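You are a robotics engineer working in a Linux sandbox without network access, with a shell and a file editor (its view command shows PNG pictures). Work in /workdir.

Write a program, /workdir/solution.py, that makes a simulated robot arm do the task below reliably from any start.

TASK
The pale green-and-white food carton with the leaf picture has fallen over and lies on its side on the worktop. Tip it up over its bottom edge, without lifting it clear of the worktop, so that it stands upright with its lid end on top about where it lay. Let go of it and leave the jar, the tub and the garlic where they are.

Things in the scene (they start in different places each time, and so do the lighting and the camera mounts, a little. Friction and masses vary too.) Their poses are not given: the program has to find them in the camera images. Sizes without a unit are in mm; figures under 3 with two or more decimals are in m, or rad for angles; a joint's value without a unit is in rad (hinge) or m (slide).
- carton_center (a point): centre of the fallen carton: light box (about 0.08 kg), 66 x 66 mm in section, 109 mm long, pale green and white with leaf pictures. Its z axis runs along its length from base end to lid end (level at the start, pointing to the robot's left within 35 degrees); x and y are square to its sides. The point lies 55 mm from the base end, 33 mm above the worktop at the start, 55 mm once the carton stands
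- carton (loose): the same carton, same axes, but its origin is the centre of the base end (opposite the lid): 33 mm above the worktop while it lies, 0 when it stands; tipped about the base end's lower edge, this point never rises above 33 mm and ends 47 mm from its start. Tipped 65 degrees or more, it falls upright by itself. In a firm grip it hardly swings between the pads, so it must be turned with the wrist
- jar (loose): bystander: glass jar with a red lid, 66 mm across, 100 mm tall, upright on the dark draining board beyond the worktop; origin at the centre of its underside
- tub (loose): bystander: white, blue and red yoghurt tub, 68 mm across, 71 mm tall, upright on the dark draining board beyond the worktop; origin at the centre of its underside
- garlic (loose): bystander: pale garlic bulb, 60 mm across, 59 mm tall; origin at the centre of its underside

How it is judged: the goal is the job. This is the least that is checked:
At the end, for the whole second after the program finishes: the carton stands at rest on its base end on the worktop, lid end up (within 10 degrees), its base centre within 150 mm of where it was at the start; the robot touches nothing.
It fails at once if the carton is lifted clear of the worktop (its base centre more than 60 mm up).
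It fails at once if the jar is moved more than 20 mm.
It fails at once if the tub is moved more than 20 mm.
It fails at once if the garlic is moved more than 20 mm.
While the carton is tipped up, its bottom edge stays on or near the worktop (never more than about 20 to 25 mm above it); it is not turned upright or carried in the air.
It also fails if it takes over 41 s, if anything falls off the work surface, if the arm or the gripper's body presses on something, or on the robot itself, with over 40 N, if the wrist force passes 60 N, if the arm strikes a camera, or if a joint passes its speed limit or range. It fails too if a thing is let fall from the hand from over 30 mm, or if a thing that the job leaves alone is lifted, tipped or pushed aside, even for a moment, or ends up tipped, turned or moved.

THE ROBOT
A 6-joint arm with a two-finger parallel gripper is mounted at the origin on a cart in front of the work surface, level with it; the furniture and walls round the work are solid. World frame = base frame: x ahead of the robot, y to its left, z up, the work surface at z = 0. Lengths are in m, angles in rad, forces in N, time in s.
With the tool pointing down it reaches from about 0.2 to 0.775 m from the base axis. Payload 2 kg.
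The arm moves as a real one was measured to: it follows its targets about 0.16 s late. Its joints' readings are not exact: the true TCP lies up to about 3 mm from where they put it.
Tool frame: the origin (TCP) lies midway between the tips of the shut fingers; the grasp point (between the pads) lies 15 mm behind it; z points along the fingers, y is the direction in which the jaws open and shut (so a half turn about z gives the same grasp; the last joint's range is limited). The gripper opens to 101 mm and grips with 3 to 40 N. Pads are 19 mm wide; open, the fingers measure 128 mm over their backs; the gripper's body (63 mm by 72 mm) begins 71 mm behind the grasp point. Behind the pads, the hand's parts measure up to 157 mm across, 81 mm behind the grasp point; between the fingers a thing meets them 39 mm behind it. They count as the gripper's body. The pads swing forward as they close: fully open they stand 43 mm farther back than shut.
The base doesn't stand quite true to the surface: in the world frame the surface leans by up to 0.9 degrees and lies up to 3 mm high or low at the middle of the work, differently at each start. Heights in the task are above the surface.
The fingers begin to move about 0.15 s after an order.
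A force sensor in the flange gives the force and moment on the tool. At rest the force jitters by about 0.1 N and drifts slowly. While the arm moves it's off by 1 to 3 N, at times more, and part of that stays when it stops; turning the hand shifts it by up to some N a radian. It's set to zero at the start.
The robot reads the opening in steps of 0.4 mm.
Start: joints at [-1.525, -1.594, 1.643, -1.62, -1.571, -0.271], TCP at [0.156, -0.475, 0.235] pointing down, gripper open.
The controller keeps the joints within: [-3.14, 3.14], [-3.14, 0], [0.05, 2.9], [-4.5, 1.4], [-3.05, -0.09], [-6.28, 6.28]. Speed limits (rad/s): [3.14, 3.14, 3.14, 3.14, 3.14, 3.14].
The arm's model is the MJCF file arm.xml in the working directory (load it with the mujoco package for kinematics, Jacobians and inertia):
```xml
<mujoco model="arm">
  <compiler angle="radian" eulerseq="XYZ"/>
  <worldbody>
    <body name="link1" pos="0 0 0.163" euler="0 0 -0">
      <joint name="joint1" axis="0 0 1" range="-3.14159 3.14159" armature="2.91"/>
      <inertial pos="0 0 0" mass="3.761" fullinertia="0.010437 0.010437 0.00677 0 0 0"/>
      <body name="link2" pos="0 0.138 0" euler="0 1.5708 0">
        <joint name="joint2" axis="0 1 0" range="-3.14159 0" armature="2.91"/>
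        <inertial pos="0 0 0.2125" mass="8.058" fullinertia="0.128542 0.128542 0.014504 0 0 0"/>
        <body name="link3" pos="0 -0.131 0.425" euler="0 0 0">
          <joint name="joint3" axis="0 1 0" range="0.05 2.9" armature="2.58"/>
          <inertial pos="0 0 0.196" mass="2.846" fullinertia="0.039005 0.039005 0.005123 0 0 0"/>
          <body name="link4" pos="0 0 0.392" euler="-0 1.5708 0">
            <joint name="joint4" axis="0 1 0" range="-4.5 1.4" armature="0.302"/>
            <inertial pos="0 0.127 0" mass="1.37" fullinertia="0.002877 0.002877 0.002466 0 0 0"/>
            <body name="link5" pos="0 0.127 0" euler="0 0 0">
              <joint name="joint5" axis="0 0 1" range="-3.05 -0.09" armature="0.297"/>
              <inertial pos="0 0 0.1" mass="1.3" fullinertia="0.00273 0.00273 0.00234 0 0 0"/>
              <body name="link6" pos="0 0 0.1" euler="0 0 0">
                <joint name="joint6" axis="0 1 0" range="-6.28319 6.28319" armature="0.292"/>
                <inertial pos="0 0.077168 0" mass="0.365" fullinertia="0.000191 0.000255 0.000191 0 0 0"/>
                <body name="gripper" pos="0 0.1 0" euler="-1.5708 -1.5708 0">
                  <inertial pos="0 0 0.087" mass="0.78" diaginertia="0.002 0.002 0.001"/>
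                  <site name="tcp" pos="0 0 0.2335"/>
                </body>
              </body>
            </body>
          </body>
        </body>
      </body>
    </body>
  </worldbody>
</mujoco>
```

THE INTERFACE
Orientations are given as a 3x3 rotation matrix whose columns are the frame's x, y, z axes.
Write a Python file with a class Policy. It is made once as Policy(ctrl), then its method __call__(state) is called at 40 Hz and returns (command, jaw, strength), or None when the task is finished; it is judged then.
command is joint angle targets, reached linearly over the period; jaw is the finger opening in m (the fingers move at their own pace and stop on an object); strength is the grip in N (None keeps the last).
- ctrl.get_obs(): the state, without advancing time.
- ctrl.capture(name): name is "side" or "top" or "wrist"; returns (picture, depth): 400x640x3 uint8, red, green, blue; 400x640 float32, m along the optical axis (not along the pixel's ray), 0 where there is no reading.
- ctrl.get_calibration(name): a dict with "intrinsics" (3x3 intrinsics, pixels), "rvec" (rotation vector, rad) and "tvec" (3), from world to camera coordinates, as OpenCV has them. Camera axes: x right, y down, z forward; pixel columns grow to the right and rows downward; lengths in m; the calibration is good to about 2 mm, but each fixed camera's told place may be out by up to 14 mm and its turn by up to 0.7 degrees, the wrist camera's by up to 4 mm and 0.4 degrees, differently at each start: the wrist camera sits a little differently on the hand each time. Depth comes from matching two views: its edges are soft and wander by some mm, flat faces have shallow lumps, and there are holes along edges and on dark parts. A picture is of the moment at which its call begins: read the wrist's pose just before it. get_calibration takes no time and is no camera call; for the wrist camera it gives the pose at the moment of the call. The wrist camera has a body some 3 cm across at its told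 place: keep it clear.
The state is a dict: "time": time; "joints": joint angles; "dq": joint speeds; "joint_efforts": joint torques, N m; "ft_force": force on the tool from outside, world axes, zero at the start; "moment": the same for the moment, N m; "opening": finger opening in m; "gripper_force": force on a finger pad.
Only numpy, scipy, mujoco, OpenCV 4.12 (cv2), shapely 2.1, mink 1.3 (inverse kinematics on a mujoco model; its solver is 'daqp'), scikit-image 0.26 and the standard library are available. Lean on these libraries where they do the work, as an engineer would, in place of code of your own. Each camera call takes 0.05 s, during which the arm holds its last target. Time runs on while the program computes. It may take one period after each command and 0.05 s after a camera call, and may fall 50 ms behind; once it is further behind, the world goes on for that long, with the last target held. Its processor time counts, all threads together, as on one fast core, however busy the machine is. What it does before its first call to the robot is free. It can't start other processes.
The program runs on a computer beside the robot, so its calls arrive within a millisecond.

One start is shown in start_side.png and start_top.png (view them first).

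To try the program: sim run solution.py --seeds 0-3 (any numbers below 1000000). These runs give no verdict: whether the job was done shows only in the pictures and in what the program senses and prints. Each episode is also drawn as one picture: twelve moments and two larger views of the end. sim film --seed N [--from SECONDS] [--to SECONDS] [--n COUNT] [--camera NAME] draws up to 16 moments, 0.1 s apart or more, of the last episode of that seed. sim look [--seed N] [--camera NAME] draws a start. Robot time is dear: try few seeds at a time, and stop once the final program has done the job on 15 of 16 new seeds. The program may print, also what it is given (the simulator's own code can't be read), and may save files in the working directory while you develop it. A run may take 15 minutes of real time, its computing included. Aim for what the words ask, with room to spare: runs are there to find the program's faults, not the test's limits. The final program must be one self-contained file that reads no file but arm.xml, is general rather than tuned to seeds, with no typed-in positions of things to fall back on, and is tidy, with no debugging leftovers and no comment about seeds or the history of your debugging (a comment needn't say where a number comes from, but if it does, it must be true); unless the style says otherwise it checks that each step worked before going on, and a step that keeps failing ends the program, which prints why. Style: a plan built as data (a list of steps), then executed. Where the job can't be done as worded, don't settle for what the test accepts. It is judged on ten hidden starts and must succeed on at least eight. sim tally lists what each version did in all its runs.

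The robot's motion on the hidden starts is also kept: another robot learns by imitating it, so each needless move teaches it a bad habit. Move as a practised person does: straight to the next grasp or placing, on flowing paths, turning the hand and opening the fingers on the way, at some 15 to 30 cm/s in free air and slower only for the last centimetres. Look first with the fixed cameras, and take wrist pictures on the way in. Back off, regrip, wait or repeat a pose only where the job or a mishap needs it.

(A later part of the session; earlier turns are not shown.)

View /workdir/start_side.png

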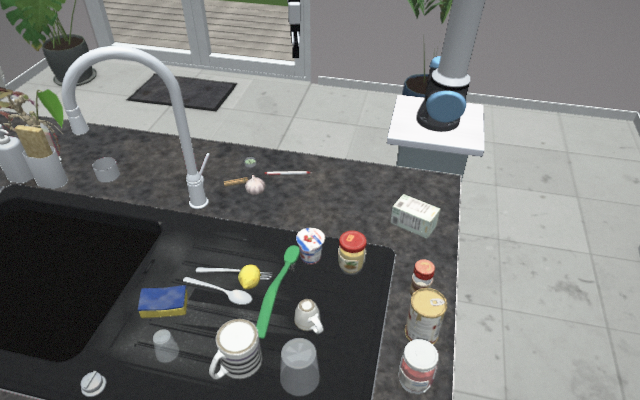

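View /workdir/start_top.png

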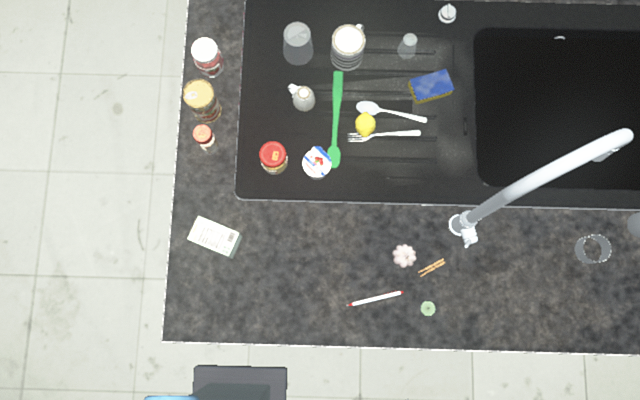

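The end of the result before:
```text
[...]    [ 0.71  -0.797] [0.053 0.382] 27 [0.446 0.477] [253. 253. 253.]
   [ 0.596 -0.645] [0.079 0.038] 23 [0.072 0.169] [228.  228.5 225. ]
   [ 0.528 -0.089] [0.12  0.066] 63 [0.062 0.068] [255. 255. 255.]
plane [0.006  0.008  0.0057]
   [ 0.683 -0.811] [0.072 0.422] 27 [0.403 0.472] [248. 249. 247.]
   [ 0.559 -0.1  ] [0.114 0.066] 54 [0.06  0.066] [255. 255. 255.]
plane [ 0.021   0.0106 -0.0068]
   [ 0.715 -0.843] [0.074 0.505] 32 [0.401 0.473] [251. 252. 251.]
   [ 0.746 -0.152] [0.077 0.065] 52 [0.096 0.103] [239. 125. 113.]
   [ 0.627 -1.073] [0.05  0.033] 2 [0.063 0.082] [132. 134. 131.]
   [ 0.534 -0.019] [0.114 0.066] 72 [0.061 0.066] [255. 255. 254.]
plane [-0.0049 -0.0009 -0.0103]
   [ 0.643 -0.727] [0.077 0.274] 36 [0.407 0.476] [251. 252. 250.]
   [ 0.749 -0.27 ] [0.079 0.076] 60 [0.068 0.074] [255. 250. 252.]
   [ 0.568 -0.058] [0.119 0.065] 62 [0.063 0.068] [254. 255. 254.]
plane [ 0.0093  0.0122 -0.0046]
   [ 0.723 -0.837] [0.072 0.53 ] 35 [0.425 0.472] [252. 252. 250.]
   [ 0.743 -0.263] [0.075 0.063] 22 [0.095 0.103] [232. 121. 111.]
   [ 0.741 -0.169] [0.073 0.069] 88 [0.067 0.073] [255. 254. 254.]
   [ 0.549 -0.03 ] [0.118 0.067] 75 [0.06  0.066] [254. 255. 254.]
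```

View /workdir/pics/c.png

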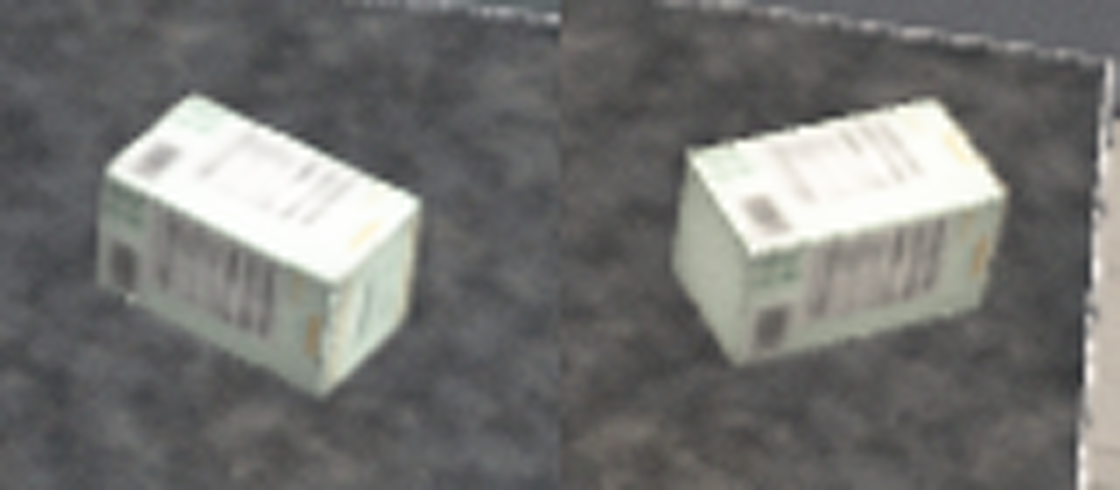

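```bash
cd /workdir; cat > solution.py <<'E'
"""Tip a fallen carton upright over its bottom edge."""
from collections import namedtuple

import cv2
import mink
import mujoco
import numpy as np
from scipy.optimize import least_squares
from scipy.spatial.transform import Rotation

DT = 0.025
UP = np.array([0.0, 0.0, 1.0])
WIDTH, LENGTH = 0.066, 0.109
LEAN = np.radians(55)
PAD_BEHIND_TCP = 0.028
PAD_FROM_LID, PAD_FROM_TOP = 0.017, 0.014
JAW_OPEN = 0.092
GRIP = 25.0
SPEED = 0.27

Step = namedtuple("Step", "name run check")
Pose = namedtuple("Pose", "p R")
Carton = namedtuple("Carton", "foot axis up")


class StepFailed(Exception):
    pass


def unit(v):
    return v / np.linalg.norm(v)


def ease(x):
    x = np.clip(x, 0.0, 1.0)
    return x * x * (3 - 2 * x)


def turn(axis, angle):
    return Rotation.from_rotvec(axis * angle).as_matrix()


def blend(Ra, Rb, x):
    return turn(Rotation.from_matrix(Rb @ Ra.T).as_rotvec(), x) @ Ra


class Arm:
    def __init__(self):
        self.model = mujoco.MjModel.from_xml_path("arm.xml")
        self.data = mujoco.MjData(self.model)
        self.config = mink.Configuration(self.model)
        self.task = mink.FrameTask("tcp", "site", position_cost=1.0, orientation_cost=0.3)
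        self.limits = [mink.ConfigurationLimit(self.model)]

    def pose(self, q):
        self.data.qpos[:] = q
        mujoco.mj_kinematics(self.model, self.data)
        return Pose(self.data.site_xpos[0].copy(), self.data.site_xmat[0].reshape(3, 3).copy())

    def solve(self, pose, q):
        self.config.update(q)
        self.task.set_target(mink.SE3.from_rotation_and_translation(mink.SO3.from_matrix(pose.R), pose.p))
        for _ in range(3):
            v = mink.solve_ik(self.config, [self.task], DT, "daqp", damping=1e-6, limits=self.limits)
            self.config.integrate_inplace(v, DT)
        return self.config.q.copy()


class View:
    def __init__(self, ctrl, name):
        cal = ctrl.get_calibration(name)
        self.rgb, self.depth = ctrl.capture(name)
        self.K, self.t = cal["intrinsics"], np.ravel(cal["tvec"])
        self.R = cv2.Rodrigues(np.asarray(cal["rvec"], float))[0]

    def cloud(self, step=1):
        v, u = np.mgrid[:400:step, :640:step]
        d = self.depth[::step, ::step]
        K = self.K
        P = np.dstack([(u - K[0, 2]) / K[0, 0] * d, (v - K[1, 2]) / K[1, 1] * d, d])
        return (P - self.t) @ self.R, d > 0


def fit_plane(pts):
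    A = np.c_[pts[:, :2], np.ones(len(pts))]
    c = np.array([0, 0, np.median(pts[:, 2])])
    for band in (0.012, 0.008, 0.005):
        k = np.abs(A @ c - pts[:, 2]) < band
        c = np.linalg.lstsq(A[k], pts[k, 2], rcond=None)[0]
    return c


def find_carton(view, step):
    P, ok = view.cloud(step)
    reach = np.hypot(P[..., 0], P[..., 1])
    ok &= (reach > 0.2) & (reach < 0.8)
    c = fit_plane(P[ok & (np.abs(P[..., 2]) < 0.03)][::3])
    h = P[..., 2] - P[..., :2] @ c[:2] - c[2]
    n, labels, stats, _ = cv2.connectedComponentsWithStats((ok & (h > 0.045) & (h < 0.12)).astype(np.uint8))
    best = None
    for i in np.flatnonzero(stats[1:, 4] > 150) + 1:
        m = labels == i
        centre, size, ang = cv2.minAreaRect(P[m][:, :2].astype(np.float32))
        ang = np.radians(ang) + (np.pi / 2 if size[0] < size[1] else 0)
        miss = abs(max(size) - LENGTH) + abs(min(size) - WIDTH) + abs(np.percentile(h[m], 75) - WIDTH)
        if best is None or miss < best[0]:
            best = miss, np.array(centre), ang, size
    if best is None or best[0] > 0.04:
        return None
    _, xy, ang, size = best
    up = unit(np.r_[-c[:2], 1])
    a = np.array([np.cos(ang), np.sin(ang), 0]) * np.sign(np.sin(ang))
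    a = unit(a - up * (a @ up))
    print("carton", xy.round(4), np.degrees(np.arctan2(a[1], a[0])).round(1), np.round(size, 4), c.round(4), round(xy @ c[:2] + c[2], 4))
    return Carton(np.r_[xy, xy @ c[:2] + c[2]] - a * LENGTH / 2, a, up)


def grasp_pose(c):
    z = -np.sin(LEAN) * c.axis - np.cos(LEAN) * c.up
    y = np.cross(c.up, c.axis)
    pad = c.foot + (LENGTH - PAD_FROM_LID) * c.axis + (WIDTH - PAD_FROM_TOP) * c.up
    return Pose(pad + PAD_BEHIND_TCP * z, np.column_stack([np.cross(y, z), y, z]))


class Policy:
    def __init__(self, ctrl):
        self.ctrl = ctrl
        self.arm = Arm()
        self.state = ctrl.get_obs()
        self.q = np.array(self.state["joints"])
        self.target = self.arm.pose(self.q)
        self.jaw = JAW_OPEN
        self.plan = [
            Step("look", self.look, None),
            Step("reach", self.reach, None),
            Step("grip", self.grip, None),
            Step("tip", self.tip, None),
            Step("release", self.release, None),
            Step("withdraw", self.withdraw, None),
        ]
        self.runner = self.execute()

    def __call__(self, state):
        self.state = state
        pose = next(self.runner, None)
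        if pose is None:
            return None
        self.target = pose
        self.q = self.arm.solve(pose, self.q)
        return self.q, self.jaw, GRIP

    def execute(self):
        for step in self.plan:
            self.step = step.name
            yield from step.run()

    def hold(self, t):
        for _ in range(round(t / DT)):
            yield self.target

    def look(self):
        self.carton = find_carton(View(self.ctrl, "top"), 1)
        yield self.target

    def reach(self):
        start, goal = self.target, grasp_pose(self.carton)
        u = np.linspace(0, 1, 200)[:, None]
        c1 = start.p + 0.5 * (goal.p - start.p) * [1, 1, 0]
        c2 = goal.p + 0.2 * UP + 0.03 * self.carton.axis
        path = (1 - u) ** 3 * start.p + 3 * u * (1 - u) ** 2 * c1 + 3 * u ** 2 * (1 - u) * c2 + u ** 3 * goal.p
        arc = np.r_[0, np.cumsum(np.linalg.norm(np.diff(path, axis=0), axis=1))]
        s = v = 0.0
        new, since = goal, None
        while s < arc[-1]:
            left = arc[-1] - s
            v = min(v + 0.6 * DT, SPEED, np.sqrt(2 * 0.2 * left) + 0.003)
            s = min(s + v * DT, arc[-1])
            if since is None and left < 0.10:
                self.carton = find_carton(View(self.ctrl, "wrist"), 2)
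                new, since = grasp_pose(self.carton), 0.0
            w = 0.0
            if since is not None:
                since += DT
                w = ease(since / 0.5)
            p = np.array([np.interp(s, arc, x) for x in path.T]) + w * (new.p - goal.p)
            yield Pose(p, blend(start.R, blend(goal.R, new.R, w), ease(s / (arc[-1] - 0.05))))

    def grip(self):
        yield from self.hold(0.05)
        self.jaw = 0.05
        yield from self.hold(1.0)

    def tip(self):
        c, g = self.carton, self.target
        hinge = np.cross(c.axis, c.up)
        f0 = self.state["ft_force"][2]
        dz = 0.0
        for x in np.linspace(0, 1, 120):
            dz += max(self.state["ft_force"][2] - f0 - 8, 0) * 0.001 * DT
            R = turn(hinge, ease(x) * np.pi / 2)
            yield Pose(c.foot + R @ (g.p - c.foot) + dz * UP, R @ g.R)
        yield from self.hold(0.5)

    def release(self):
        self.jaw = JAW_OPEN
        yield from self.hold(0.8)

    def withdraw(self):
        g = self.target
        for x in np.linspace(0, 1, 35):
            yield Pose(g.p - g.R[:, 2] * 0.09 * ease(x), g.R)
        yield from self.hold(0.2)
E
cat > devtail.py <<'E'

import pickle, os, time
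_VIEWS=[]
_vi=View.__init__
def _vinit(s,ctrl,name):
    q=ctrl.get_obs()['joints']; _vi(s,ctrl,name); _VIEWS.append((name,q,dict(s.__dict__)))
View.__init__=_vinit
_P=Policy
class Policy(_P):
    def __init__(s,ctrl):
        s.log=[]; _VIEWS.clear(); super().__init__(ctrl)
    def __call__(s,st):
        t0=time.process_time()
        r=super().__call__(st)
        s.log.append(dict(st,step=getattr(s,'step',''),cmd=s.q.copy(),cpu=time.process_time()-t0,jaw=s.jaw))
        if r is None:
            View(s.ctrl,'wrist'); View(s.ctrl,'side'); View(s.ctrl,'top')
            k=len(os.listdir('logs'))
            pickle.dump(dict(log=s.log,views=_VIEWS,carton=tuple(s.carton) if getattr(s,'carton',None) is not None else None),open(f'logs/{k:03d}.pkl','wb')); print('log',k)
        return r
E
mkdir -p logs; cat solution.py devtail.py > dev.py; sim run dev.py --seeds 1-2; ls pics
```

```text
seed 1: ran (11.3 s)
  peaks (forces smoothed over 0.04 s; joint_speed as a share of its limit): {'wrist_N': 17.57, 'joint_speed': 0.48}
  printed:
    carton [0.4723 0.0021] 121.7 [0.064  0.1133] [-0.0075  0.007   0.004 ] 0.0004
    carton [ 0.4856 -0.0164] 124.7 [0.0658 0.1245] [-0.0083 -0.0074  0.0087] 0.0048
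    log 1
seed 2: ran (11.2 s)
  peaks (forces smoothed over 0.04 s; joint_speed as a share of its limit): {'wrist_N': 3.97, 'joint_speed': 0.54}
  printed:
    carton [ 0.5271 -0.0898] 62.1 [0.1169 0.0646] [ 0.0126  0.0128 -0.0024] 0.0031
    carton [ 0.514 -0.104] 61.6 [0.1063 0.0659] [ 0.0168  0.0112 -0.0054] 0.002
    log 0
seed 1 drawn, picture: /workdir/pics/film_10_1.png
seed 2 drawn, picture: /workdir/pics/film_10_2.png
2 run
c.png
d.png
film_10_1.png
film_10_2.png
side.png
top.png
```

View /workdir/pics/film_10_1.png

```bash
cd /workdir; cat > lg.py <<'E'
import pickle,sys,numpy as np,cv2
from solution import *
arm=Arm(); rows=[]
for k in sys.argv[1:]:
    L=pickle.load(open(f'logs/{int(k):03d}.pkl','rb')); print('---',k, 'maxcpu',sorted([round(r['cpu'],3) for r in L['log']])[-4:])
    for r in L['log'][::5]:
        p=arm.pose(r['joints']).p; pc=arm.pose(r['cmd']).p
        print(f"{r['time']:.2f} {r['step']:8s}",p.round(4),(1e3*(pc-p)).round(1),r['ft_force'].round(1),r['moment'].round(2),round(r['opening'],4),round(r['gripper_force'],1))
    ims=[v[2] for v in L['views'] if v[0]=='wrist']
    d=cv2.applyColorMap(np.clip((ims[0]['depth']-.15)/.25*255,0,255).astype('u1'),cv2.COLORMAP_TURBO)
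    rows.append(np.hstack([ims[0]['rgb'][...,::-1],d,ims[-1]['rgb'][...,::-1]]))
cv2.imwrite('pics/w.png',np.vstack(rows))
E
python3 lg.py 0 1
```

View /workdir/pics/w.png

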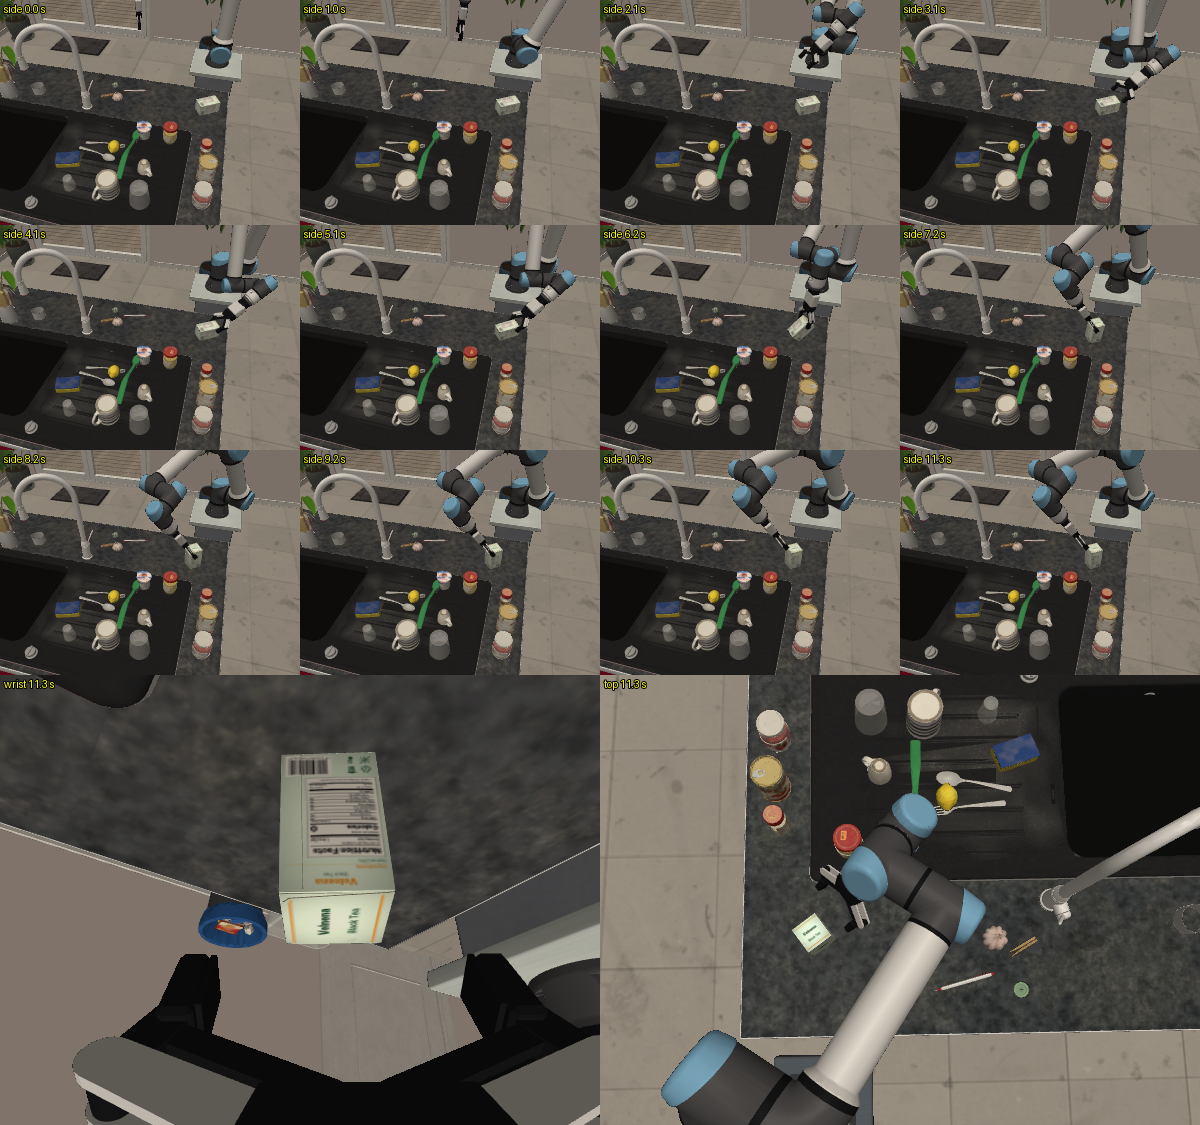

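```text
--- 0 maxcpu [0.003, 0.005, 0.021, 0.088]
0.00 look     [ 0.1558 -0.4751  0.235 ] [0. 0. 0.] [0. 0. 0.] [-0.  0.  0.] 0.1007 0.0
0.17 reach    [ 0.1559 -0.475   0.235 ] [3.7 4.  0. ] [-0.3 -0.3  0.4] [-0.03  0.03  0.01] 0.1007 0.0
0.30 reach    [ 0.1584 -0.4723  0.2349] [11.5 12.1  0.1] [-0.7 -0.7 -0.4] [-0.06  0.05 -0.  ] 0.0947 0.0
0.42 reach    [ 0.1664 -0.464   0.2349] [20.3 21.6  0.1] [-1.2 -1.4 -1. ] [-0.08  0.07  0.02] 0.0921 0.0
0.55 reach    [ 0.1806 -0.4493  0.2349] [28.5 30.6 -0. ] [-0.4 -0.3  0.6] [-0.09  0.07 -0.  ] 0.0921 0.0
0.68 reach    [ 0.2006 -0.4284  0.235 ] [31.6 34.3 -0.3] [-0.2  0.2 -0.9] [-0.    0.02  0.01] 0.0921 0.0
0.80 reach    [ 0.223  -0.4047  0.2349] [32.2 35.3 -0.6] [-0.7 -0.6  1.8] [ 0.09 -0.02  0.01] 0.0921 0.0
0.93 reach    [ 0.246  -0.3803  0.2345] [32.3 35.5 -1. ] [-0.5 -0.8  0.9] [ 0.18 -0.02  0.01] 0.0921 0.0
1.05 reach    [ 0.269  -0.3557  0.2337] [32.3 35.6 -1.4] [ 0.1 -1.1  0.5] [ 0.29 -0.04  0.01] 0.0921 0.0
1.18 reach    [ 0.2919 -0.3311  0.2325] [32.4 35.6 -2. ] [-1.5 -1.2 -0.1] [ 0.4  -0.07  0.02] 0.0921 0.0
1.30 reach    [ 0.3146 -0.3064  0.2307] [32.5 35.6 -2.6] [-0.2 -2.2 -0.3] [ 0.52 -0.12 -0.01] 0.0921 0.0
1.43 reach    [ 0.3373 -0.2818  0.2284] [32.7 35.6 -3.8] [ 0.  -1.9 -1.5] [ 0.64 -0.16  0.  ] 0.0921 0.0
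1.55 reach    [ 0.3599 -0.2573  0.2253] [32.9 35.6 -5.2] [ 0.1  0.2 -0.7] [ 0.77 -0.22  0.01] 0.0921 0.0
1.68 reach    [ 0.3825 -0.2328  0.2213] [32.9 35.4 -7.3] [-0.  -0.1 -0. ] [ 0.84 -0.28  0.01] 0.0921 0.0
1.80 reach    [ 0.4052 -0.2085  0.216 ] [ 32.6  35.1 -10. ] [-0.7 -0.3  0.1] [ 0.97 -0.35  0.01] 0.0921 0.0
1.93 reach    [ 0.4278 -0.1844  0.209 ] [ 31.9  34.4 -13.5] [-2.2 -0.7  0.8] [ 1.03 -0.41  0.  ] 0.0921 0.0
2.05 reach    [ 0.4502 -0.1608  0.1998] [ 30.6  33.1 -18.2] [ 0.1 -1.2  0.8] [ 1.1  -0.48  0.02] 0.0921 0.0
2.17 reach    [ 0.4718 -0.138   0.1874] [ 27.3  29.6 -23.2] [0.1 1.2 0.5] [ 1.16 -0.55  0.01] 0.0921 0.0
2.30 reach    [ 0.4914 -0.1175  0.1715] [ 22.1  23.8 -27.2] [ 1.  -0.1  0.7] [ 1.21 -0.6   0.03] 0.0921 0.0
2.48 reach    [ 0.5123 -0.0956  0.145 ] [ 10.9  11.5 -21.9] [-0.2  0.1 -1.2] [ 1.41 -0.81  0.06] 0.0921 0.0
2.60 reach    [ 0.5203 -0.0874  0.1294] [  5.7   5.3 -27.3] [ 0.2 -0.2  1.5] [ 1.23 -0.65  0.02] 0.0921 0.0
2.73 reach    [ 0.5245 -0.0836  0.1105] [ -0.3  -1.4 -27.4] [ 1.3  1.2 -0.4] [ 1.27 -0.7   0.01] 0.0921 0.0
2.85 reach    [ 0.5246 -0.0843  0.0912] [ -3.   -4.3 -24.1] [-0.9  0.6  0.1] [ 1.28 -0.7   0.01] 0.0921 0.0
2.98 reach    [ 0.5227 -0.0872  0.0742] [ -1.7  -2.8 -19.7] [-0.  -0.8  0.6] [ 1.24 -0.67 -0.  ] 0.0921 0.0
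3.10 reach    [ 0.5214 -0.0892  0.0603] [ -0.7  -1.5 -14.9] [-0.1  0.1 -0.1] [ 1.26 -0.67 -0.  ] 0.0921 0.0
3.23 reach    [ 0.5209 -0.0903  0.0497] [ -0.5  -1.1 -10. ] [-0.1 -0.8  0.4] [ 1.28 -0.67  0.  ] 0.0921 0.0
3.35 grip     [ 0.5205 -0.0911  0.0426] [-0.2 -0.5 -4.4] [ 0.6 -0.8  0.9] [ 1.27 -0.69 -0.01] 0.0921 0.0
3.48 grip     [ 0.5203 -0.0915  0.0393] [ 0.  -0.1 -1.1] [-0.4 -0.3  0.7] [ 1.26 -0.68 -0.  ] 0.0921 0.0
3.60 grip     [ 0.5203 -0.0916  0.0384] [ 0.  -0.  -0.2] [-0.1 -0.5  1.2] [ 1.25 -0.67  0.01] 0.0847 0.0
3.73 grip     [ 0.5203 -0.0916  0.0383] [ 0.  -0.  -0.1] [ 0.1 -0.5  1.4] [ 1.24 -0.76  0.12] 0.0683 0.0
3.85 grip     [ 0.5204 -0.0917  0.0385] [-0.1  0.1 -0.3] [-0.3  0.   4.6] [ 0.64 -0.28 -0.03] 0.0649 27.6
3.98 grip     [ 0.5204 -0.0917  0.0385] [-0.1  0.1 -0.3] [-0.3 -0.1  4.8] [ 0.64 -0.27 -0.05] 0.0649 27.6
4.10 grip     [ 0.5204 -0.0917  0.0385] [-0.2  0.1 -0.3] [-0.3 -0.2  4.5] [ 0.64 -0.28 -0.04] 0.0649 27.6
4.22 grip     [ 0.5204 -0.0917  0.0385] [-0.1  0.1 -0.3] [0.  0.1 4.5] [ 0.62 -0.27 -0.04] 0.0649 27.6
4.35 grip     [ 0.5204 -0.0917  0.0385] [-0.2  0.1 -0.3] [-0.3 -0.1  4.6] [ 0.63 -0.28 -0.04] 0.0649 27.6
4.47 tip      [ 0.5204 -0.0917  0.0385] [-0.2 -0.1  0.1] [-0.3  0.2  4.7] [ 0.62 -0.28 -0.04] 0.0649 27.6
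4.60 tip      [ 0.5203 -0.0917  0.0385] [-0.5 -0.7  1.4] [ 0.4 -0.   1.7] [ 1.1  -0.7   0.09] 0.0649 27.5
4.72 tip      [ 0.5199 -0.0922  0.0394] [-0.8 -1.4  2.9] [ 0.6 -0.5  0.7] [ 1.13 -0.69  0.08] 0.0649 27.7
4.85 tip      [ 0.5193 -0.0932  0.0412] [-1.2 -2.2  4.1] [ 0.2  0.2 -0.7] [ 1.26 -0.74  0.03] 0.0649 27.8
4.97 tip      [ 0.5183 -0.0947  0.0439] [-1.5 -3.1  5.1] [-0.7 -0.3 -1.8] [ 1.4  -0.77  0.01] 0.0649 27.9
5.10 tip      [ 0.5171 -0.0968  0.0472] [-1.9 -4.   5.8] [ 0.5 -0.8 -2. ] [ 1.33 -0.73  0.01] 0.0649 27.9
5.22 tip      [ 0.5155 -0.0996  0.0511] [-2.3 -4.9  6.3] [-0.2 -0.1 -1.5] [ 1.25 -0.68  0.  ] 0.0649 28.0
5.35 tip      [ 0.5135 -0.103   0.0552] [-2.8 -5.8  6.5] [-0.7  0.3 -0.9] [ 1.15 -0.63  0.02] 0.0649 28.0
5.47 tip      [ 0.5112 -0.107   0.0595] [-3.2 -6.7  6.4] [-0.1 -0.6 -1. ] [ 1.04 -0.56  0.02] 0.0649 28.0
5.60 tip      [ 0.5086 -0.1117  0.0636] [-3.6 -7.5  6. ] [-0.4  0.8 -0.4] [ 0.88 -0.5  -0.  ] 0.0649 28.1
5.72 tip      [ 0.5057 -0.117   0.0674] [-3.9 -8.2  5.5] [ 0.4 -0.7  0. ] [ 0.73 -0.4   0.01] 0.0649 28.1
5.85 tip      [ 0.5025 -0.1227  0.0708] [-4.2 -8.8  4.7] [-0.8 -1.2 -0.6] [ 0.55 -0.31 -0.  ] 0.0649 28.1
5.97 tip      [ 0.4991 -0.1289  0.0736] [-4.4 -9.2  3.8] [-1.   0.  -1.1] [ 0.39 -0.23  0.01] 0.0649 28.2
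6.10 tip      [ 0.4956 -0.1353  0.0757] [-4.4 -9.4  2.8] [-0.9 -0.3 -1.3] [ 0.21 -0.11  0.01] 0.0649 28.2
6.22 tip      [ 0.492  -0.1417  0.0771] [-4.4 -9.4  1.8] [-0.6 -0.5 -0.8] [ 0.03 -0.02 -0.  ] 0.0649 28.2
6.35 tip      [ 0.4885 -0.1482  0.0778] [-4.3 -9.2  0.8] [-1.   0.9 -0.8] [-0.15  0.08  0.02] 0.0649 28.2
6.47 tip      [ 0.4851 -0.1545  0.0779] [-4.  -8.7 -0.1] [-0.2 -0.2 -0.8] [-0.33  0.16  0.03] 0.0649 28.2
6.60 tip      [ 0.482  -0.1604  0.0774] [-3.7 -8.  -0.9] [-1.4 -2.  -1.5] [-0.47  0.24  0.01] 0.0649 28.2
6.72 tip      [ 0.4791 -0.1658  0.0763] [-3.3 -7.2 -1.3] [ 0.1  0.5 -1.8] [-0.61  0.33  0.01] 0.0649 28.2
6.85 tip      [ 0.4765 -0.1708  0.075 ] [-2.8 -6.2 -1.7] [ 0.  -0.9 -0.7] [-0.76  0.4  -0.  ] 0.0649 28.2
6.97 tip      [ 0.4743 -0.175   0.0736] [-2.3 -5.1 -1.7] [-1.1 -1.5 -1.5] [-0.86  0.47  0.02] 0.0649 28.2
7.10 tip      [ 0.4725 -0.1785  0.0721] [-1.8 -3.9 -1.6] [-1.  -0.8 -1.1] [-0.94  0.51  0.02] 0.0649 28.2
7.22 tip      [ 0.4712 -0.1813  0.0709] [-1.2 -2.6 -1.1] [-1.  -0.9 -1.7] [-1.03  0.55  0.03] 0.0649 28.2
7.35 tip      [ 0.4702 -0.1831  0.07  ] [-0.5 -1.2 -0.5] [-1.3 -0.2 -1.9] [-1.08  0.58 -0.01] 0.0649 28.2
7.47 tip      [ 0.4698 -0.184   0.0695] [-0.1 -0.3 -0. ] [-1.  -1.  -1.6] [-1.09  0.59  0.01] 0.0649 28.2
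7.60 tip      [ 0.4697 -0.1843  0.0694] [ 0.  -0.1  0.1] [-1.  -0.7 -1.4] [-1.06  0.58  0.01] 0.0649 28.2
7.72 tip      [ 0.4697 -0.1843  0.0694] [0.1 0.  0.1] [-0.8 -0.8 -1.7] [-1.07  0.57  0.01] 0.0649 28.2
7.85 tip      [ 0.4697 -0.1843  0.0694] [ 0.1 -0.   0.1] [-0.9 -0.6 -1.7] [-1.06  0.57  0.02] 0.0649 28.2
7.97 release  [ 0.4697 -0.1843  0.0694] [ 0.  -0.   0.1] [-0.9 -0.8 -1.5] [-1.06  0.58  0.03] 0.0649 28.2
8.10 release  [ 0.4697 -0.1843  0.0694] [ 0. -0.  0.] [-0.6 -1.   0.2] [-0.87  0.46 -0.02] 0.0731 0.0
8.22 release  [ 0.4697 -0.1843  0.0695] [-0. -0. -0.] [-1.  -0.8 -0.7] [-0.87  0.49  0.01] 0.088 0.0
8.35 release  [ 0.4697 -0.1843  0.0694] [0. 0. 0.] [-0.8 -0.6 -0.3] [-0.9   0.48  0.01] 0.0921 0.0
8.47 release  [ 0.4697 -0.1843  0.0695] [-0. -0. -0.] [-0.8 -0.7 -0.7] [-0.9   0.47  0.01] 0.0921 0.0
8.60 release  [ 0.4697 -0.1843  0.0694] [-0.  0.  0.] [-0.9 -0.8 -0.5] [-0.89  0.47  0.02] 0.0921 0.0
8.72 withdraw [ 0.4697 -0.1843  0.0695] [-0.3 -0.5  0.7] [-0.8 -0.7 -0.7] [-0.89  0.49  0.03] 0.0921 0.0
8.85 withdraw [ 0.4694 -0.1847  0.0701] [-2.5 -4.7  7.4] [-0.8 -0.4 -0.7] [-0.89  0.49  0.01] 0.0921 0.0
8.97 withdraw [ 0.4677 -0.1878  0.075 ] [-5.3 -9.8 15.2] [-0.1 -0.8 -1.1] [-0.89  0.47  0.02] 0.0921 0.0
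9.10 withdraw [ 0.4641 -0.1945  0.0854] [ -7.2 -12.9  20.4] [-0.7 -0.9 -0.9] [-0.89  0.49  0.02] 0.0921 0.0
9.22 withdraw [ 0.4591 -0.2035  0.0995] [ -7.8 -13.8  21.9] [ 0.4 -1.  -2.9] [-0.89  0.46  0.02] 0.0921 0.0
9.35 withdraw [ 0.4538 -0.2133  0.1147] [ -7.1 -12.2  19.5] [ 0.2 -0.3  0.4] [-0.89  0.49  0.02] 0.0921 0.0
9.47 withdraw [ 0.449  -0.222   0.1284] [-4.8 -8.1 13.1] [ 0.  -0.9 -0.7] [-0.89  0.48  0.03] 0.0921 0.0
9.60 withdraw [ 0.4457 -0.2278  0.1377] [-1.8 -2.7  4.6] [-0.4 -1.9 -0.8] [-0.89  0.48  0.01] 0.0921 0.0
9.72 withdraw [ 0.4444 -0.23    0.1412] [-0.4 -0.5  1.1] [-0.4 -1.3 -0.8] [-0.89  0.49  0.02] 0.0921 0.0
--- 1 maxcpu [0.004, 0.005, 0.024, 0.086]
0.00 look     [ 0.1558 -0.4751  0.235 ] [0. 0. 0.] [0. 0. 0.] [0.01 0.01 0.  ] 0.1007 0.0
0.17 reach    [ 0.1559 -0.475   0.235 ] [2.9 4.6 0. ] [-0.1  0.1  0. ] [-0.04  0.01 -0.01] 0.1007 0.0
0.30 reach    [ 0.1579 -0.4718  0.2349] [ 8.9 14.1  0.1] [-0.4 -0.1  0.1] [-0.09  0.06  0.02] 0.0947 0.0
0.42 reach    [ 0.164  -0.4621  0.2349] [15.6 25.2  0.1] [-0.4 -0.2  0.6] [-0.09  0.05 -0.  ] 0.0921 0.0
0.55 reach    [ 0.175  -0.4448  0.235 ] [21.8 35.7 -0.1] [0.2 0.7 0.9] [-0.09  0.06  0.  ] 0.0921 0.0
0.68 reach    [ 0.1903 -0.4204  0.2351] [24.  40.  -0.5] [-0.9 -0.1 -0.8] [-0.01  0.03  0.  ] 0.0921 0.0
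0.80 reach    [ 0.2074 -0.3926  0.2351] [24.2 41.2 -1. ] [-0.3 -0.8  0.3] [ 0.08  0.03 -0.02] 0.0921 0.0
0.93 reach    [ 0.2248 -0.3639  0.2349] [24.1 41.5 -1.4] [-1.1  0.5 -0.8] [0.16 0.05 0.01] 0.0921 0.0
1.05 reach    [ 0.2422 -0.335   0.2342] [24.  41.6 -2. ] [-1.2 -0.1  1.6] [ 0.23  0.11 -0.  ] 0.0921 0.0
1.18 reach    [ 0.2594 -0.306   0.2331] [23.8 41.6 -2.6] [-1.7  0.6 -0.9] [0.33 0.16 0.  ] 0.0921 0.0
1.30 reach    [ 0.2766 -0.277   0.2315] [23.6 41.7 -3.3] [-0.8  0.9  2.9] [ 0.42  0.2  -0.01] 0.0921 0.0
1.43 reach    [ 0.2937 -0.2481  0.2292] [23.5 41.8 -4.1] [2.1 2.3 0.2] [ 0.52  0.25 -0.  ] 0.0921 0.0
1.55 reach    [ 0.3106 -0.2192  0.226 ] [23.5 41.8 -5.2] [-0.4  2.3  1.4] [ 0.62  0.32 -0.01] 0.0921 0.0
1.68 reach    [ 0.3275 -0.1905  0.2219] [23.4 41.9 -6.5] [-1.9  2.6  1.6] [0.73 0.38 0.  ] 0.0921 0.0
1.80 reach    [ 0.3443 -0.162   0.2168] [23.4 41.8 -8.4] [-1.6  3.1  2.8] [ 0.81  0.43 -0.01] 0.0921 0.0
1.93 reach    [ 0.3611 -0.1337  0.2104] [ 23.2  41.4 -11.1] [0.5 2.4 2.2] [ 0.89  0.49 -0.  ] 0.0921 0.0
2.05 reach    [ 0.3778 -0.1057  0.2022] [ 22.8  40.5 -14.7] [-0.7  2.9  1.9] [ 0.98  0.52 -0.01] 0.0921 0.0
2.17 reach    [ 0.3944 -0.0783  0.1918] [ 22.1  38.3 -19.6] [1.  4.7 1.3] [ 1.04  0.57 -0.  ] 0.0921 0.0
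2.30 reach    [ 0.4105 -0.0522  0.1782] [ 19.9  33.2 -24.1] [0.5 3.8 1.9] [ 1.08  0.61 -0.  ] 0.0921 0.0
2.42 reach    [ 0.425  -0.0293  0.1616] [ 16.5  25.9 -27.5] [-1.   2.8  1.7] [1.13 0.64 0.01] 0.0921 0.0
2.60 reach    [ 0.4399 -0.0067  0.1369] [ 11.4  11.8 -23.1] [-1.5  4.3  1.6] [1.18 0.69 0.01] 0.0921 0.0
2.73 reach    [0.4483 0.0016 0.1212] [ 13.    3.3 -25.8] [-1.   2.6  2. ] [ 1.17  0.7  -0.  ] 0.0921 0.0
2.85 reach    [0.4577 0.0043 0.1033] [ 12.   -3.4 -23.9] [-0.4  3.7  1.8] [1.18 0.73 0.02] 0.0921 0.0
2.98 reach    [0.4664 0.0023 0.0864] [  8.4  -4.6 -20.8] [-2.1  3.7  1.1] [1.14 0.73 0.  ] 0.0921 0.0
3.10 reach    [ 0.4724 -0.0008  0.0716] [  3.9  -2.  -17.5] [-1.3  3.4  1.2] [ 1.11  0.75 -0.01] 0.0921 0.0
3.23 reach    [ 0.4754 -0.0023  0.0593] [  1.8  -1.2 -13.3] [-0.   3.8  0.8] [ 1.13  0.78 -0.01] 0.0921 0.0
3.35 reach    [ 0.4767 -0.0032  0.0498] [ 0.9 -0.9 -8.5] [-1.8  2.9  1.1] [ 1.14  0.78 -0.01] 0.0921 0.0
3.48 grip     [ 0.4773 -0.0038  0.0437] [ 0.3 -0.3 -3. ] [-0.4  3.7  1.5] [ 1.13  0.78 -0.01] 0.0921 0.0
3.60 grip     [ 0.4775 -0.0041  0.0414] [ 0.1 -0.1 -0.7] [-0.5  3.9  0.7] [ 1.13  0.77 -0.  ] 0.0921 0.0
3.73 grip     [ 0.4776 -0.0041  0.0408] [ 0.  -0.  -0.1] [-0.5  3.9  1. ] [ 1.12  0.77 -0.02] 0.0817 0.0
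3.85 grip     [ 0.4777 -0.0042  0.0409] [-0.1  0.1 -0.2] [-1.3  4.5 10.3] [-0.7  -0.06 -0.21] 0.0656 28.5
3.98 grip     [ 0.4777 -0.0042  0.0411] [-0.1  0.1 -0.4] [-1.9  4.5  5.9] [ 0.21  0.47 -0.16] 0.0656 26.3
4.10 grip     [ 0.4777 -0.0043  0.0411] [-0.1  0.1 -0.4] [-2.1  4.5  5.5] [ 0.2   0.46 -0.17] 0.0656 26.3
4.22 grip     [ 0.4777 -0.0043  0.0411] [-0.1  0.1 -0.4] [-1.9  4.6  5.6] [ 0.18  0.47 -0.15] 0.0656 26.3
4.35 grip     [ 0.4777 -0.0043  0.0411] [-0.1  0.1 -0.4] [-2.2  4.8  6. ] [ 0.2   0.47 -0.16] 0.0656 26.3
4.47 tip      [ 0.4777 -0.0043  0.0411] [-0.1  0.1 -0.4] [-1.9  4.5  5.8] [ 0.2   0.46 -0.15] 0.0656 26.3
4.60 tip      [ 0.4777 -0.0042  0.0411] [ 0.1 -0.1  0.2] [-1.8  4.8  5.5] [ 0.26  0.5  -0.14] 0.0656 26.4
4.72 tip      [ 0.4777 -0.0043  0.0411] [ 0.5 -0.8  1.7] [-1.3  4.1  1.8] [ 1.01  0.78 -0.08] 0.0656 27.5
4.85 tip      [ 0.4781 -0.0048  0.0421] [ 1.  -1.4  3.2] [-0.8  3.8  2.2] [ 0.99  0.78 -0.09] 0.0656 27.5
4.97 tip      [ 0.4789 -0.0058  0.0442] [ 1.5 -2.1  4.4] [-1.5  3.   1.9] [ 0.94  0.77 -0.11] 0.0656 27.6
5.10 tip      [ 0.4801 -0.0073  0.047 ] [ 1.9 -2.9  5.4] [-1.1  4.3  1.5] [ 0.91  0.71 -0.1 ] 0.0656 27.6
5.22 tip      [ 0.4817 -0.0094  0.0505] [ 2.3 -3.7  6.1] [-1.   4.4  2. ] [ 0.83  0.64 -0.09] 0.0656 27.5
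5.35 tip      [ 0.4837 -0.012   0.0545] [ 2.7 -4.5  6.6] [-1.5  2.1  2.4] [ 0.72  0.56 -0.11] 0.0656 27.5
5.47 tip      [ 0.4861 -0.0153  0.0587] [ 3.2 -5.3  6.8] [-1.4  3.2  2.6] [ 0.59  0.47 -0.11] 0.0656 27.5
5.60 tip      [ 0.4889 -0.0191  0.063 ] [ 3.7 -6.1  6.6] [-1.9  4.1  3. ] [ 0.42  0.39 -0.1 ] 0.0656 27.5
5.72 tip      [ 0.4921 -0.0236  0.0672] [ 4.2 -6.8  6.2] [-1.6  3.3  4.4] [ 0.23  0.36 -0.14] 0.0656 27.5
5.85 tip      [ 0.4956 -0.0286  0.0712] [ 4.6 -7.4  5.4] [-2.1  2.5  6.1] [ 0.03  0.42 -0.2 ] 0.0656 27.6
5.97 tip      [ 0.4994 -0.0341  0.0748] [ 5.  -7.9  4.4] [-3.9  1.8  7.6] [-0.21  0.53 -0.24] 0.0656 27.8
6.10 tip      [ 0.5034 -0.0399  0.0779] [ 5.2 -8.1  3.3] [-2.9  1.9  9.4] [-0.46  0.65 -0.23] 0.0656 28.0
6.22 tip      [ 0.5076 -0.046   0.0803] [ 5.3 -8.2  2. ] [-2.7  1.5 11.7] [-0.73  0.8  -0.17] 0.0656 28.1
6.35 tip      [ 0.5118 -0.0523  0.082 ] [ 5.3 -8.   0.7] [-3.1 -1.4 12.2] [-0.96  0.91 -0.08] 0.0656 28.3
6.47 tip      [ 0.516  -0.0585  0.083 ] [ 5.  -7.5 -0.5] [-0.5 -2.6 13.4] [-1.03  0.85  0.08] 0.0656 28.3
6.60 tip      [ 0.5201 -0.0644  0.0832] [ 4.6 -6.9 -1.4] [-1.1 -3.7 15.3] [-1.19  0.94  0.22] 0.0656 28.4
6.72 tip      [ 0.524  -0.07    0.0829] [ 4.1 -6.2 -2. ] [ 0.2 -6.  16.2] [-1.14  0.63  0.29] 0.0656 28.2
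6.85 tip      [ 0.5271 -0.0744  0.0816] [ 3.9 -6.  -2.1] [1.4 0.1 4.2] [-0.16 -0.21  0.04] 0.0656 27.2
6.97 tip      [ 0.53   -0.0787  0.0802] [ 3.4 -5.2 -2.3] [ 1.1 -0.4  4. ] [-0.35 -0.3   0.05] 0.0656 27.2
7.10 tip      [ 0.5326 -0.0826  0.0788] [ 2.7 -4.1 -2.2] [ 1.2 -1.1  3.3] [-0.5  -0.35  0.06] 0.0656 27.3
7.22 tip      [ 0.5347 -0.0856  0.0772] [ 2.1 -3.1 -1.8] [ 1.7 -1.4  0.5] [-0.52 -0.47  0.02] 0.0656 27.2
7.35 tip      [ 0.5362 -0.0879  0.076 ] [ 1.3 -1.9 -1.3] [ 1.  -1.4  0.9] [-0.58 -0.49  0.02] 0.0656 27.1
7.47 tip      [ 0.5372 -0.0895  0.0751] [ 0.5 -0.7 -0.6] [ 1.5 -0.9  1.7] [-0.55 -0.44  0.04] 0.0656 27.2
7.60 tip      [ 0.5377 -0.0901  0.0749] [ 0.  -0.  -0.4] [ 0.9 -0.6  4.4] [-0.07  0.06  0.18] 0.0656 27.2
7.72 tip      [ 0.5377 -0.0902  0.0749] [-0.   0.  -0.4] [ 0.9 -0.4  4.4] [-0.01  0.15  0.21] 0.0656 27.2
7.85 tip      [ 0.5377 -0.0902  0.0749] [-0.   0.  -0.4] [ 0.6 -0.2  4.5] [-0.02  0.15  0.22] 0.0656 27.3
7.97 release  [ 0.5378 -0.0902  0.0749] [-0.1  0.  -0.4] [ 1.1 -0.4  4.2] [-0.04  0.1   0.19] 0.0656 27.3
8.10 release  [ 0.5378 -0.0902  0.0749] [-0.1  0.  -0.4] [ 0.9 -0.5  4.4] [-0.04  0.09  0.2 ] 0.0656 27.3
8.22 release  [ 0.5377 -0.0902  0.0745] [ 0.  0. -0.] [ 1.3  0.2 -1.3] [-0.79 -0.61  0.03] 0.0768 0.0
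8.35 release  [ 0.5377 -0.0902  0.0745] [ 0. -0.  0.] [ 1.5  0.2 -1.4] [-0.8  -0.59  0.04] 0.091 0.0
8.47 release  [ 0.5377 -0.0902  0.0745] [0. 0. 0.] [ 1.5  0.3 -1.9] [-0.79 -0.59  0.03] 0.0921 0.0
8.60 release  [ 0.5377 -0.0902  0.0745] [-0.  0. -0.] [ 1.3  0.6 -1.9] [-0.79 -0.6   0.04] 0.0921 0.0
8.72 release  [ 0.5377 -0.0902  0.0745] [0. 0. 0.] [ 1.6  0.6 -1.8] [-0.79 -0.61  0.02] 0.0921 0.0
8.85 withdraw [ 0.5377 -0.0902  0.0745] [ 0.7 -0.9  1.6] [ 1.5  0.6 -1.9] [-0.78 -0.6   0.01] 0.0921 0.0
8.97 withdraw [ 0.5381 -0.0908  0.0757] [ 3.8 -5.2  9.1] [ 0.5  0.7 -2.9] [-0.76 -0.6   0.02] 0.0921 0.0
9.10 withdraw [ 0.5407 -0.0943  0.0819] [ 6.9 -9.6 16.7] [ 0.7 -0.1 -2.9] [-0.79 -0.6   0.02] 0.0921 0.0
9.22 withdraw [ 0.5455 -0.1009  0.0934] [  8.6 -12.1  21.3] [ 2.3  0.9 -2.4] [-0.77 -0.61  0.04] 0.0921 0.0
9.35 withdraw [ 0.5516 -0.1093  0.1081] [  8.8 -12.4  22. ] [ 0.7 -0.3 -2.3] [-0.77 -0.59  0.03] 0.0921 0.0
9.47 withdraw [ 0.5579 -0.1181  0.1235] [  7.4 -10.5  18.8] [ 0.9  0.1 -2.4] [-0.77 -0.59  0.03] 0.0921 0.0
9.60 withdraw [ 0.5632 -0.1256  0.1366] [ 4.4 -6.4 11.5] [ 1.2  0.8 -1.5] [-0.78 -0.62  0.03] 0.0921 0.0
9.72 withdraw [ 0.5665 -0.1302  0.1448] [ 1.2 -1.8  3.5] [ 1.7 -0.3 -1.9] [-0.78 -0.61  0.02] 0.0921 0.0
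9.85 withdraw [ 0.5675 -0.1317  0.1475] [ 0.3 -0.4  0.8] [ 0.6  0.1 -2. ] [-0.79 -0.58  0.03] 0.0921 0.0
```

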